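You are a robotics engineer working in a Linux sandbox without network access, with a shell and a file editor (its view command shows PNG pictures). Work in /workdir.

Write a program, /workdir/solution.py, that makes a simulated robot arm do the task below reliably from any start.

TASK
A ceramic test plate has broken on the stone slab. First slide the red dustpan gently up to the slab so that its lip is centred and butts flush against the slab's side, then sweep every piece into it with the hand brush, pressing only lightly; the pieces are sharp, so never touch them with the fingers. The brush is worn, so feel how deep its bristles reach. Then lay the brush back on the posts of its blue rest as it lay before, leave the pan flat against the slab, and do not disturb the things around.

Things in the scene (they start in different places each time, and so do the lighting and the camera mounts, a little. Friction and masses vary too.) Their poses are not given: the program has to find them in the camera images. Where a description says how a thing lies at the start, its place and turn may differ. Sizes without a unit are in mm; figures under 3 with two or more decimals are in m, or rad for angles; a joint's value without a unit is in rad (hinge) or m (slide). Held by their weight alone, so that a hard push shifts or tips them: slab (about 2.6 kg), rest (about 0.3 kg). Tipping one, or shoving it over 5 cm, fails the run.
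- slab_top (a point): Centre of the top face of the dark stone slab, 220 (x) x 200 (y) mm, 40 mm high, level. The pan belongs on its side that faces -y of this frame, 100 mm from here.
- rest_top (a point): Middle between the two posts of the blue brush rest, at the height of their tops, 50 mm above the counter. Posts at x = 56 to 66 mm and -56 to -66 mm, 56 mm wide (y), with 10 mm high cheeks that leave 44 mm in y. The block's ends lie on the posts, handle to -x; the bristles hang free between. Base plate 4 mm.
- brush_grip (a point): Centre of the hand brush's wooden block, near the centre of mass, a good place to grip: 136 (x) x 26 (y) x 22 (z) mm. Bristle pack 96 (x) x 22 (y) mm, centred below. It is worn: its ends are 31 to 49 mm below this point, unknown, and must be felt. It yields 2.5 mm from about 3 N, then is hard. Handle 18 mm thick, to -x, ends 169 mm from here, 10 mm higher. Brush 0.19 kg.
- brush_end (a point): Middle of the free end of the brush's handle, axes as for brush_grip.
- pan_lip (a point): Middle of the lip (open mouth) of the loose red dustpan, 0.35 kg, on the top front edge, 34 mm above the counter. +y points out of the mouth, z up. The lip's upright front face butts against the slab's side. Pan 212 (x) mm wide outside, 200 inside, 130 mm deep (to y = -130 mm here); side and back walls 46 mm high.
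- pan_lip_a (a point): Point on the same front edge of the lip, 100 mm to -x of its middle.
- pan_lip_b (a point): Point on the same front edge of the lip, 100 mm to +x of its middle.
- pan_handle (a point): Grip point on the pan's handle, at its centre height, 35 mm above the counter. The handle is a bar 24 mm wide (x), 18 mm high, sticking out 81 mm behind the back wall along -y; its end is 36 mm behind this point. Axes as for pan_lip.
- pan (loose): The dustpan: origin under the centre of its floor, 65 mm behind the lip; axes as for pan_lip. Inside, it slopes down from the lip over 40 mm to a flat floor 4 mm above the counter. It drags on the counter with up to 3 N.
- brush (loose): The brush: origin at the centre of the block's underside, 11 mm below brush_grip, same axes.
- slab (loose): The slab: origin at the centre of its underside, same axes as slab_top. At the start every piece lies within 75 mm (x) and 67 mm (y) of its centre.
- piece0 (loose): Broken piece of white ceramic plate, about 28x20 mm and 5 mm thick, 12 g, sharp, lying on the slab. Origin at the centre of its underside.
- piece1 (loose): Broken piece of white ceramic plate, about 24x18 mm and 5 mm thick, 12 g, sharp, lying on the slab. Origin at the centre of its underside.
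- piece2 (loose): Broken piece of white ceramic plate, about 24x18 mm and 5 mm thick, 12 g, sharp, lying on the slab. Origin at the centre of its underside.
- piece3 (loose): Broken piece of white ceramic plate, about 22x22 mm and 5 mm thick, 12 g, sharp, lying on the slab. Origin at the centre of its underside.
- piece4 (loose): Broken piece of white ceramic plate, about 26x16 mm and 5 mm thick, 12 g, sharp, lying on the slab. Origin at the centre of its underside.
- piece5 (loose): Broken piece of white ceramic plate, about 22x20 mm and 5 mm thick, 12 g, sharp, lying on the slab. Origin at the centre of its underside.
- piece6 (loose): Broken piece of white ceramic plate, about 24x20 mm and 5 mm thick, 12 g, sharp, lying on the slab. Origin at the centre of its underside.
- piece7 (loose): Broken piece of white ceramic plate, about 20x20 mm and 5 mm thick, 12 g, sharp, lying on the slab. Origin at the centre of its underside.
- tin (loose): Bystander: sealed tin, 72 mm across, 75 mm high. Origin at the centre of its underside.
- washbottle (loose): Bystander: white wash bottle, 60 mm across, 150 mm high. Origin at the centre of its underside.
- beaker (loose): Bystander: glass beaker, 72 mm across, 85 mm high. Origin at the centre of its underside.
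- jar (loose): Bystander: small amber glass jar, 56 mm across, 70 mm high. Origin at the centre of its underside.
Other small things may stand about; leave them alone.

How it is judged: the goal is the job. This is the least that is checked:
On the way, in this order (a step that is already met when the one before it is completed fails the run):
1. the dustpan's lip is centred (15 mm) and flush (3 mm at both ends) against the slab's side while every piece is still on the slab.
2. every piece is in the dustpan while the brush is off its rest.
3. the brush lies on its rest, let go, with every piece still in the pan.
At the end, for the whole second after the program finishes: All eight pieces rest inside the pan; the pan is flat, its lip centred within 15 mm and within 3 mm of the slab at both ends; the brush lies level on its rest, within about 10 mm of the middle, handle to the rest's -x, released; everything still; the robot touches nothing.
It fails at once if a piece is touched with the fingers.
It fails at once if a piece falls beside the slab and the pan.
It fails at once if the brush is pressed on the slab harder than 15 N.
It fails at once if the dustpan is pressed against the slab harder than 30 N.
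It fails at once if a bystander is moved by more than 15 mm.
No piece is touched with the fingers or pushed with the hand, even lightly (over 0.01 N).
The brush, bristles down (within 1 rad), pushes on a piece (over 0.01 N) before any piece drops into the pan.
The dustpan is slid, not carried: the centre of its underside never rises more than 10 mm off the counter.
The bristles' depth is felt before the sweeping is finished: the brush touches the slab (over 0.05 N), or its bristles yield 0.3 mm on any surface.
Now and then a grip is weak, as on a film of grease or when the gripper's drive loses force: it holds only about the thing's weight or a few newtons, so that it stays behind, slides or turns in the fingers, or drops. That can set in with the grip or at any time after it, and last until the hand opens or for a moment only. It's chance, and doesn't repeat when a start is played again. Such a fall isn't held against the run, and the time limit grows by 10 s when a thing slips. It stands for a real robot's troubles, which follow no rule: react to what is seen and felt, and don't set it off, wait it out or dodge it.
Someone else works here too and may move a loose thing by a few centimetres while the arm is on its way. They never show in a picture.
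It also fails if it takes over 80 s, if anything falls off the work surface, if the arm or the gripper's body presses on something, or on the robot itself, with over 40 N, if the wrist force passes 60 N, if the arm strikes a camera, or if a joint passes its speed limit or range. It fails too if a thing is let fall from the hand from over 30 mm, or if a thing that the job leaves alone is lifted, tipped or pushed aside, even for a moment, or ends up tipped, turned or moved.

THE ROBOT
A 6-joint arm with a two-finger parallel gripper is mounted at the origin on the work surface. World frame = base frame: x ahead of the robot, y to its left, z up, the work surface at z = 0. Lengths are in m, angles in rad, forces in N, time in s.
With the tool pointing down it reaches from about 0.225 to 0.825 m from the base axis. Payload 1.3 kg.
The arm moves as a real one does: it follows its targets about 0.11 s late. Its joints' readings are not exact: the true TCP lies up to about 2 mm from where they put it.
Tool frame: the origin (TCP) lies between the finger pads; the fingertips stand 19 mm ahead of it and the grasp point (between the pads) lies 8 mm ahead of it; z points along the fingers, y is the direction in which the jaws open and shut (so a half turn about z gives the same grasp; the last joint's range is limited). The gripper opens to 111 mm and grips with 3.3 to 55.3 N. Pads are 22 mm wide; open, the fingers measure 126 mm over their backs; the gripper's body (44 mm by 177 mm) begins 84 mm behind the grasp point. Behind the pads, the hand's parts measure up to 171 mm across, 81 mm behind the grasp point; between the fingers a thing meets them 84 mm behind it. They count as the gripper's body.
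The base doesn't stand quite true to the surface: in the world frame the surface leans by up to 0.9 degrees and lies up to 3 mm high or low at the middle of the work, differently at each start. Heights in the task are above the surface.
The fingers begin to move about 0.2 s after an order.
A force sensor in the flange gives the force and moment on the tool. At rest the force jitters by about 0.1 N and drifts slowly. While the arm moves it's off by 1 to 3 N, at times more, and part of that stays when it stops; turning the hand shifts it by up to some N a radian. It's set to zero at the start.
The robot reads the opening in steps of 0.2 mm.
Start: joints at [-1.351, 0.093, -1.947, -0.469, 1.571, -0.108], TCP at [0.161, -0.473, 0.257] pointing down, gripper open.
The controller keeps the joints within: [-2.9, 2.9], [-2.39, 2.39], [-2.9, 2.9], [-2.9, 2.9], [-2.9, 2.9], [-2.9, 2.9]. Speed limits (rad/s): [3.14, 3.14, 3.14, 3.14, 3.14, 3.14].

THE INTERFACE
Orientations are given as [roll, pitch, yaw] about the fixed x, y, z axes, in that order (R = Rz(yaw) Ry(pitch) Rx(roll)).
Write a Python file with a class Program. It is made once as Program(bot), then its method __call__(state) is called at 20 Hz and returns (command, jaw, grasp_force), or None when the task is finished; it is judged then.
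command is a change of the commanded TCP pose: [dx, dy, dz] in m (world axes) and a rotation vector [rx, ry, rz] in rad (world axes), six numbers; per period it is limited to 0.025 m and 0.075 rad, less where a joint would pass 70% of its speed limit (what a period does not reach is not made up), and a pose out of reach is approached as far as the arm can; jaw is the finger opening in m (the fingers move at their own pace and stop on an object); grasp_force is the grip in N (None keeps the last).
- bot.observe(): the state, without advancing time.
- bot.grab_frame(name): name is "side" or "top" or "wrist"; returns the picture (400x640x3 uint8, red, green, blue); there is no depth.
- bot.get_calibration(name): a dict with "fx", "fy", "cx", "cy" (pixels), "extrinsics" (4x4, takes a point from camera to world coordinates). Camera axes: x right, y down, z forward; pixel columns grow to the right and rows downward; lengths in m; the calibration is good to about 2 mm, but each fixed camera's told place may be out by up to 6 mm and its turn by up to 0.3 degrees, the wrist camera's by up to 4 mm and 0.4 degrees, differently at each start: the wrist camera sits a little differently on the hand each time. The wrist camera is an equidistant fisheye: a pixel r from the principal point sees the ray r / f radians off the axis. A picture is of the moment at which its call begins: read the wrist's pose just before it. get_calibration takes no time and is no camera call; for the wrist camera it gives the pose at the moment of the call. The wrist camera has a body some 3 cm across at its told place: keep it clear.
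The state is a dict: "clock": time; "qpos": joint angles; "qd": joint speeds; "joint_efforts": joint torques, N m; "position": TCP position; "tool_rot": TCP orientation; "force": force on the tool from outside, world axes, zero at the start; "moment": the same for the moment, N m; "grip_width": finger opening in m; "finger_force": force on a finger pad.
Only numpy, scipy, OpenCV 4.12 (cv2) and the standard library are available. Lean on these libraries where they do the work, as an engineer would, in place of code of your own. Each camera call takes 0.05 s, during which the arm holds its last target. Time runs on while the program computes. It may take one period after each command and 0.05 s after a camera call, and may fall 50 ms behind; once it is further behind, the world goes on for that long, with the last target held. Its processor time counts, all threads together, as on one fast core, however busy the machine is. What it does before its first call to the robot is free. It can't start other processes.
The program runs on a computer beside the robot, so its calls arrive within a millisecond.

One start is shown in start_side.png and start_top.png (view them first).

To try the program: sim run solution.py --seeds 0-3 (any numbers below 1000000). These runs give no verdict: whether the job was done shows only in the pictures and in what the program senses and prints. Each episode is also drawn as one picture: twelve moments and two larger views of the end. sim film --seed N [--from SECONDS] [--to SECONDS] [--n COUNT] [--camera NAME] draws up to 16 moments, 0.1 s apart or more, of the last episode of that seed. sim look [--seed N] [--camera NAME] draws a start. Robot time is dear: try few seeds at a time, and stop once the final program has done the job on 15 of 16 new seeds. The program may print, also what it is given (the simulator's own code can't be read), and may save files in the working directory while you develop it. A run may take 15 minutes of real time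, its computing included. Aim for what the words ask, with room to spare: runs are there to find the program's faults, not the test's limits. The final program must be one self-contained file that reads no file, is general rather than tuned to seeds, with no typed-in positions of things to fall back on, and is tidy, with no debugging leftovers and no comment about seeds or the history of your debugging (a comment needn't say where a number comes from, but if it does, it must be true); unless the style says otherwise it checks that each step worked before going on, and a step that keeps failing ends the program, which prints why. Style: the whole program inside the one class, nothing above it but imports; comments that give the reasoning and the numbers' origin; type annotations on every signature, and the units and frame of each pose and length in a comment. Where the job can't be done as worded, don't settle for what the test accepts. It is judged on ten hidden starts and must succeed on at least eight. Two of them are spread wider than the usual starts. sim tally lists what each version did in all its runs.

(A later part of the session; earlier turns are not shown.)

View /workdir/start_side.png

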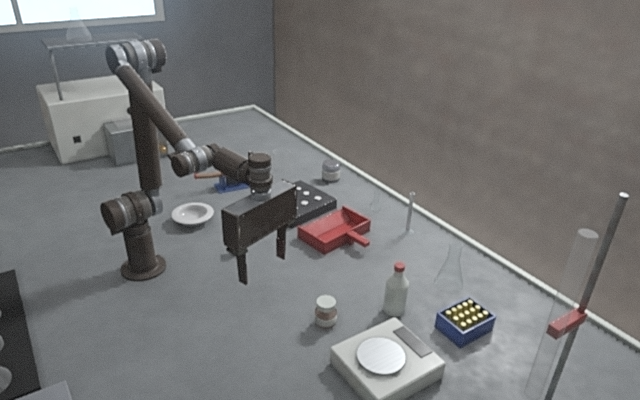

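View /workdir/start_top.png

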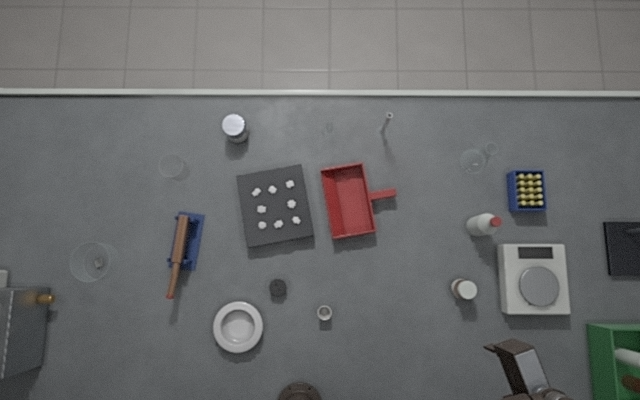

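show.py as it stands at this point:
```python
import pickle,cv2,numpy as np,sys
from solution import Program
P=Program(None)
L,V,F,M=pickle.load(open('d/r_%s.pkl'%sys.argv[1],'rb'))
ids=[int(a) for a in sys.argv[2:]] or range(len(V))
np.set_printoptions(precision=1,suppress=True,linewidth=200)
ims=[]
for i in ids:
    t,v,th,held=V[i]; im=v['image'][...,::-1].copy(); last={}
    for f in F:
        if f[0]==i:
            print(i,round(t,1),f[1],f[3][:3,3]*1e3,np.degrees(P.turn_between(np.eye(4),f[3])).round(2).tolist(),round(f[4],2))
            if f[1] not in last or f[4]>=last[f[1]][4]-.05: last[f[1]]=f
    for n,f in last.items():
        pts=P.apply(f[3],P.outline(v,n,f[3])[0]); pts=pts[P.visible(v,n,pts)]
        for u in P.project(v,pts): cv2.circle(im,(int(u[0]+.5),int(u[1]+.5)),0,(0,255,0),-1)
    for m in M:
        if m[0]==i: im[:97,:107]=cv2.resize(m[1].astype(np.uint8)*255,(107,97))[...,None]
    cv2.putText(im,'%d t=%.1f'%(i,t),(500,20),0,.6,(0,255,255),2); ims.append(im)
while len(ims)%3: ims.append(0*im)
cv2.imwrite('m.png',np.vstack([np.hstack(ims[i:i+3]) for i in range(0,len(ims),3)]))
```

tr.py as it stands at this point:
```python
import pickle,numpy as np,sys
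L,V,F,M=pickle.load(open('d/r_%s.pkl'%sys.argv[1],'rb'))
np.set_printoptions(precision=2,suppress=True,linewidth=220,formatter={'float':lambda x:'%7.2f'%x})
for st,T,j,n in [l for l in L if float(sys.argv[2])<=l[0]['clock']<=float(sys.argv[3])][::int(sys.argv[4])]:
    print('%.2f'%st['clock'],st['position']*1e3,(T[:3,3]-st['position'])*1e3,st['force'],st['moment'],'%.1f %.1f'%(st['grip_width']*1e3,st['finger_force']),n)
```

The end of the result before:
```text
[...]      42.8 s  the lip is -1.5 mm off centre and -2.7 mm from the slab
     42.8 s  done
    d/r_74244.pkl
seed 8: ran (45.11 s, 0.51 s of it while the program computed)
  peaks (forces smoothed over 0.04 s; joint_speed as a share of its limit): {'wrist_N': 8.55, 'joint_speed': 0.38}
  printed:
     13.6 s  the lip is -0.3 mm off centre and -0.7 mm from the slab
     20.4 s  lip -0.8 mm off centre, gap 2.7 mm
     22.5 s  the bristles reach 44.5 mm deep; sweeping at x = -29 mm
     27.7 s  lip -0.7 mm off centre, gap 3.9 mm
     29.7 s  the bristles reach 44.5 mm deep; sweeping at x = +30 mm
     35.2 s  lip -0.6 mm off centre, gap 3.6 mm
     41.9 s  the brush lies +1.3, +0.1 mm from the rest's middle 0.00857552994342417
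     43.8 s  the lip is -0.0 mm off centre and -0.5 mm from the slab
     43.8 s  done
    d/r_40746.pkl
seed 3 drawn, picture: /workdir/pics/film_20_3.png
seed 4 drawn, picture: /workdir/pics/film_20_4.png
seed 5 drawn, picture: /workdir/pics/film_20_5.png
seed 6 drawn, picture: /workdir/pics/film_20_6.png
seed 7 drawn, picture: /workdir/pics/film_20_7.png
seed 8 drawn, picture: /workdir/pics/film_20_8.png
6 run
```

```bash
cd /workdir; cat > ends.py <<'E'
import sys,glob,cv2,numpy as np,re
fs=sorted(glob.glob('pics/film_%s_*.png'%sys.argv[1]),key=lambda f:int(re.findall(r'\d+',f)[-1])); ims=[]
for f in fs:
    im=cv2.imread(f); a=im[-450:-110,:600].copy(); cv2.putText(a,f.split('_')[-1],(480,25),0,.7,(0,0,255),2); ims.append(a)
while len(ims)%3: ims.append(0*ims[0])
cv2.imwrite('e.png',np.vstack([np.hstack(ims[i:i+3]) for i in range(0,len(ims),3)]))
E
cat > st.py <<'E'
import pickle,sys,numpy as np,itertools
for n in sys.argv[1:]:
    L,V,F,M=pickle.load(open('d/r_%s.pkl'%n,'rb')); o=[]; prev=None
    for k,g in itertools.groupby(L,key=lambda l:l[3]):
        g=list(g); f=np.array([l[0]['force'] for l in g])
        if k=='sweep/stroke/wait': free=f[-1]
        if k=='sweep/stroke' and len(g)>10: p=f[:,2]-free[2]; o.append('press min %.1f med %.1f max %.1f'%(p[5:].min(),np.median(p),p.max()))
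    print(n,o)
E
python3 ends.py 20; python3 st.py 55532 59806 55083 68599 74244 40746; python3 show.py 55083 6 11 12 14 18 19; python3 show.py 59806 11 12 13 14 15 19 >/dev/null; cp m.png m2.png;python3 show.py 55083 6 11 12 14 18 19 >/dev/null; python3 tr.py 55083 6.5 11.5 3
```

View /workdir/e.png

View /workdir/m.png

View /workdir/m2.png

```text
55532 ['press min 1.1 med 3.1 max 7.0', 'press min -0.2 med 3.0 max 7.6']
59806 ['press min 0.8 med 3.4 max 7.7', 'press min 1.0 med 3.2 max 8.0']
55083 ['press min -0.7 med 2.9 max 7.7', 'press min 0.5 med 3.5 max 9.3']
68599 ['press min 0.8 med 3.0 max 6.1', 'press min 0.4 med 3.2 max 7.3']
74244 ['press min 0.3 med 3.0 max 6.0', 'press min 0.3 med 3.0 max 7.7']
40746 ['press min 0.5 med 3.5 max 4.7', 'press min -0.3 med 3.4 max 6.6']
6 14.1 slab [564.6 217.4  41.6] [0.0, 0.0, -5.44] 0.97
6 14.1 pan [553.3 118.4  35.6] [0.0, 0.0, -5.22] 0.97
11 20.6 brush [555.4 310.9 100.5] [-0.31, -4.38, -5.68] 0.96
11 20.6 slab [564.4 218.1  40.8] [0.0, 0.0, -5.21] 0.98
11 20.6 pan [552.4 121.5  34.8] [0.0, 0.0, -5.3] 0.97
18 42.0 brush [538.5 436.6  62.7] [0.0, 0.0, -4.92] 0.97
18 42.0 rest [537.7 436.9  54. ] [0.0, 0.0, -4.69] 0.99
19 43.7 slab [567.  215.7  45.4] [0.0, 0.0, -5.01] 0.93
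19 43.7 pan [552.8 120.4  39.4] [0.0, 0.0, -5.01] 0.7
19 43.7 pan [552.8 120.4  39.4] [0.0, 0.0, -5.01] 0.7
6.52 [ 479.36 -124.93   43.39] [  -0.36    0.60   -0.22] [   1.94   -0.01    0.06] [   0.01   -0.13   -0.03] 80.0 0.0 dock_pan/grip_pan/set_jaw/wait
6.67 [ 479.35 -124.94   43.39] [  -0.35    0.60   -0.22] [   2.06   -0.09    0.00] [  -0.01   -0.12   -0.03] 76.6 0.0 dock_pan/grip_pan/set_jaw/wait
6.82 [ 479.35 -124.96   43.40] [  -0.35    0.62   -0.22] [   1.98   -0.05    0.17] [   0.00   -0.14   -0.03] 54.9 0.0 dock_pan/grip_pan/set_jaw/wait
6.97 [ 479.36 -124.95   43.41] [  -0.36    0.61   -0.23] [   1.87   -0.16    0.05] [  -0.00   -0.12   -0.02] 31.3 0.0 dock_pan/grip_pan/set_jaw/wait
7.17 [ 479.34 -124.98   43.46] [  -0.24    0.75   -0.37] [   2.14   -0.32    1.03] [   0.00   -0.07   -0.09] 23.8 20.0 dock_pan/slide_pan
7.32 [ 479.39 -125.02   43.44] [   0.92    2.08    0.01] [   1.13    0.08    3.50] [   0.08    0.19   -0.07] 23.8 20.0 dock_pan/slide_pan
7.47 [ 479.50 -125.02   43.43] [   4.14    5.64    0.69] [   1.77   -0.52    2.93] [   0.04    0.07   -0.12] 23.8 20.0 dock_pan/slide_pan
7.62 [ 480.52 -125.10   43.31] [   8.76   11.77    1.49] [   0.86   -0.66    2.99] [   0.05    0.11   -0.07] 23.8 20.0 dock_pan/slide_pan
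7.77 [ 486.39 -119.12   43.38] [  10.49   13.92    1.46] [   1.97   -0.77    0.50] [  -0.20   -0.01   -0.02] 23.8 20.0 dock_pan/slide_pan
7.92 [ 495.34 -107.72   43.52] [  10.32   11.93    0.92] [   1.95   -1.56   -0.28] [  -0.26    0.07   -0.03] 23.8 20.0 dock_pan/slide_pan
8.07 [ 505.23  -96.36   43.69] [   9.39   10.15    0.44] [   1.73   -1.03    0.23] [  -0.16    0.11   -0.01] 23.8 20.0 dock_pan/slide_pan
8.22 [ 514.74  -86.25   43.82] [   7.97    8.71   -0.03] [   0.98   -1.08   -0.44] [  -0.17    0.15   -0.01] 23.8 20.0 dock_pan/slide_pan
8.37 [ 523.05  -77.87   43.93] [   6.02    7.14   -0.17] [   1.24   -1.16    1.18] [  -0.19    0.21    0.02] 23.8 20.0 dock_pan/slide_pan
8.52 [ 529.43  -71.28   44.02] [   3.74    4.95   -0.21] [   0.40   -0.92    1.37] [  -0.20    0.21   -0.00] 23.8 20.0 dock_pan/slide_pan
8.67 [ 533.44  -67.08   44.06] [   1.59    2.73   -0.09] [   1.10   -1.01    1.66] [  -0.21    0.20    0.02] 23.8 20.0 dock_pan/slide_pan
8.82 [ 535.16  -65.17   44.09] [   0.17    1.15    0.07] [   0.37   -1.24    1.78] [  -0.25    0.17    0.00] 23.8 20.0 dock_pan/slide_pan
8.97 [ 535.44  -64.81   44.10] [  -0.10    0.79    0.06] [   0.43   -1.48    1.24] [  -0.26    0.08   -0.00] 23.8 20.0 dock_pan/slide_pan/wait
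9.17 [ 535.49  -64.69   44.12] [  -0.04    1.86    0.05] [   0.66   -1.41    1.37] [  -0.28    0.04   -0.02] 23.8 20.0 dock_pan/slide_pan/feel/nudge
9.32 [ 535.67  -63.42   44.12] [  -0.11    1.79    0.05] [   0.96   -1.35    1.27] [  -0.28    0.03   -0.02] 23.8 20.0 dock_pan/slide_pan/feel/nudge
9.47 [ 535.83  -62.17   44.13] [  -0.16    1.74    0.03] [   1.04   -1.21    1.02] [  -0.27    0.03   -0.01] 23.8 20.0 dock_pan/slide_pan/feel/nudge
9.62 [ 535.96  -61.01   44.14] [  -0.18    1.77    0.02] [   0.99   -1.64    1.59] [  -0.28    0.04   -0.01] 23.8 20.0 dock_pan/slide_pan/feel/nudge
9.77 [ 536.11  -59.78   44.16] [  -0.22    1.74    0.00] [   1.22   -1.66    1.43] [  -0.26    0.03   -0.03] 23.8 20.0 dock_pan/slide_pan/feel/nudge
9.92 [ 536.27  -58.64   44.20] [  -0.26    1.78   -0.04] [   1.09   -1.27    1.32] [  -0.26    0.04   -0.02] 23.8 20.0 dock_pan/slide_pan/feel/nudge
10.07 [ 536.23  -58.35   44.20] [  -0.12    2.69   -0.03] [   0.71   -2.50    1.65] [  -0.43    0.14   -0.01] 23.8 20.0 dock_pan/slide_pan/feel/nudge
10.22 [ 536.16  -58.09   44.15] [   0.07    3.63    0.02] [   0.29   -3.57    1.73] [  -0.62    0.24   -0.03] 23.8 20.0 dock_pan/slide_pan/feel/nudge
10.37 [ 536.13  -57.74   44.13] [   0.09    3.20    0.03] [   0.04   -4.84    1.36] [  -0.86    0.27   -0.02] 23.8 20.0 dock_pan/slide_pan/feel/nudge
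10.52 [ 536.13  -57.49   44.11] [  -1.10   -0.02    0.77] [  -0.28   -4.97    1.25] [  -0.97    0.29   -0.01] 23.8 20.0 dock_pan/slide_pan/nudge
10.67 [ 536.12  -57.46   44.10] [  -2.38   -2.82    1.64] [  -0.50   -4.13    1.57] [  -0.81    0.36   -0.03] 23.8 20.0 dock_pan/slide_pan/nudge
10.82 [ 536.14  -57.32   44.05] [  -2.40   -2.97    1.69] [   0.63   -2.49    2.49] [  -0.51    0.14   -0.04] 23.8 20.0 dock_pan/set_jaw/wait
10.97 [ 535.16  -54.47   43.54] [  -1.41   -5.82    2.20] [   1.29    0.12    0.35] [  -0.02   -0.07   -0.03] 27.3 0.0 dock_pan/set_jaw/wait
11.12 [ 534.48  -52.36   44.13] [  -0.73   -7.93    1.61] [   1.73    0.11    0.20] [  -0.02   -0.08   -0.04] 48.9 0.0 dock_pan/set_jaw/wait
11.27 [ 534.10  -57.59   45.04] [  -0.35   -2.69    0.70] [   1.37    0.36   -0.12] [   0.01   -0.08   -0.02] 59.4 0.0 dock_pan/set_jaw/wait
11.42 [ 533.95  -59.41   45.62] [  -0.20   -0.87    7.34] [   1.63    0.51   -0.28] [   0.03   -0.10   -0.02] 60.0 0.0 dock_pan/check_pan/rise/glide
```

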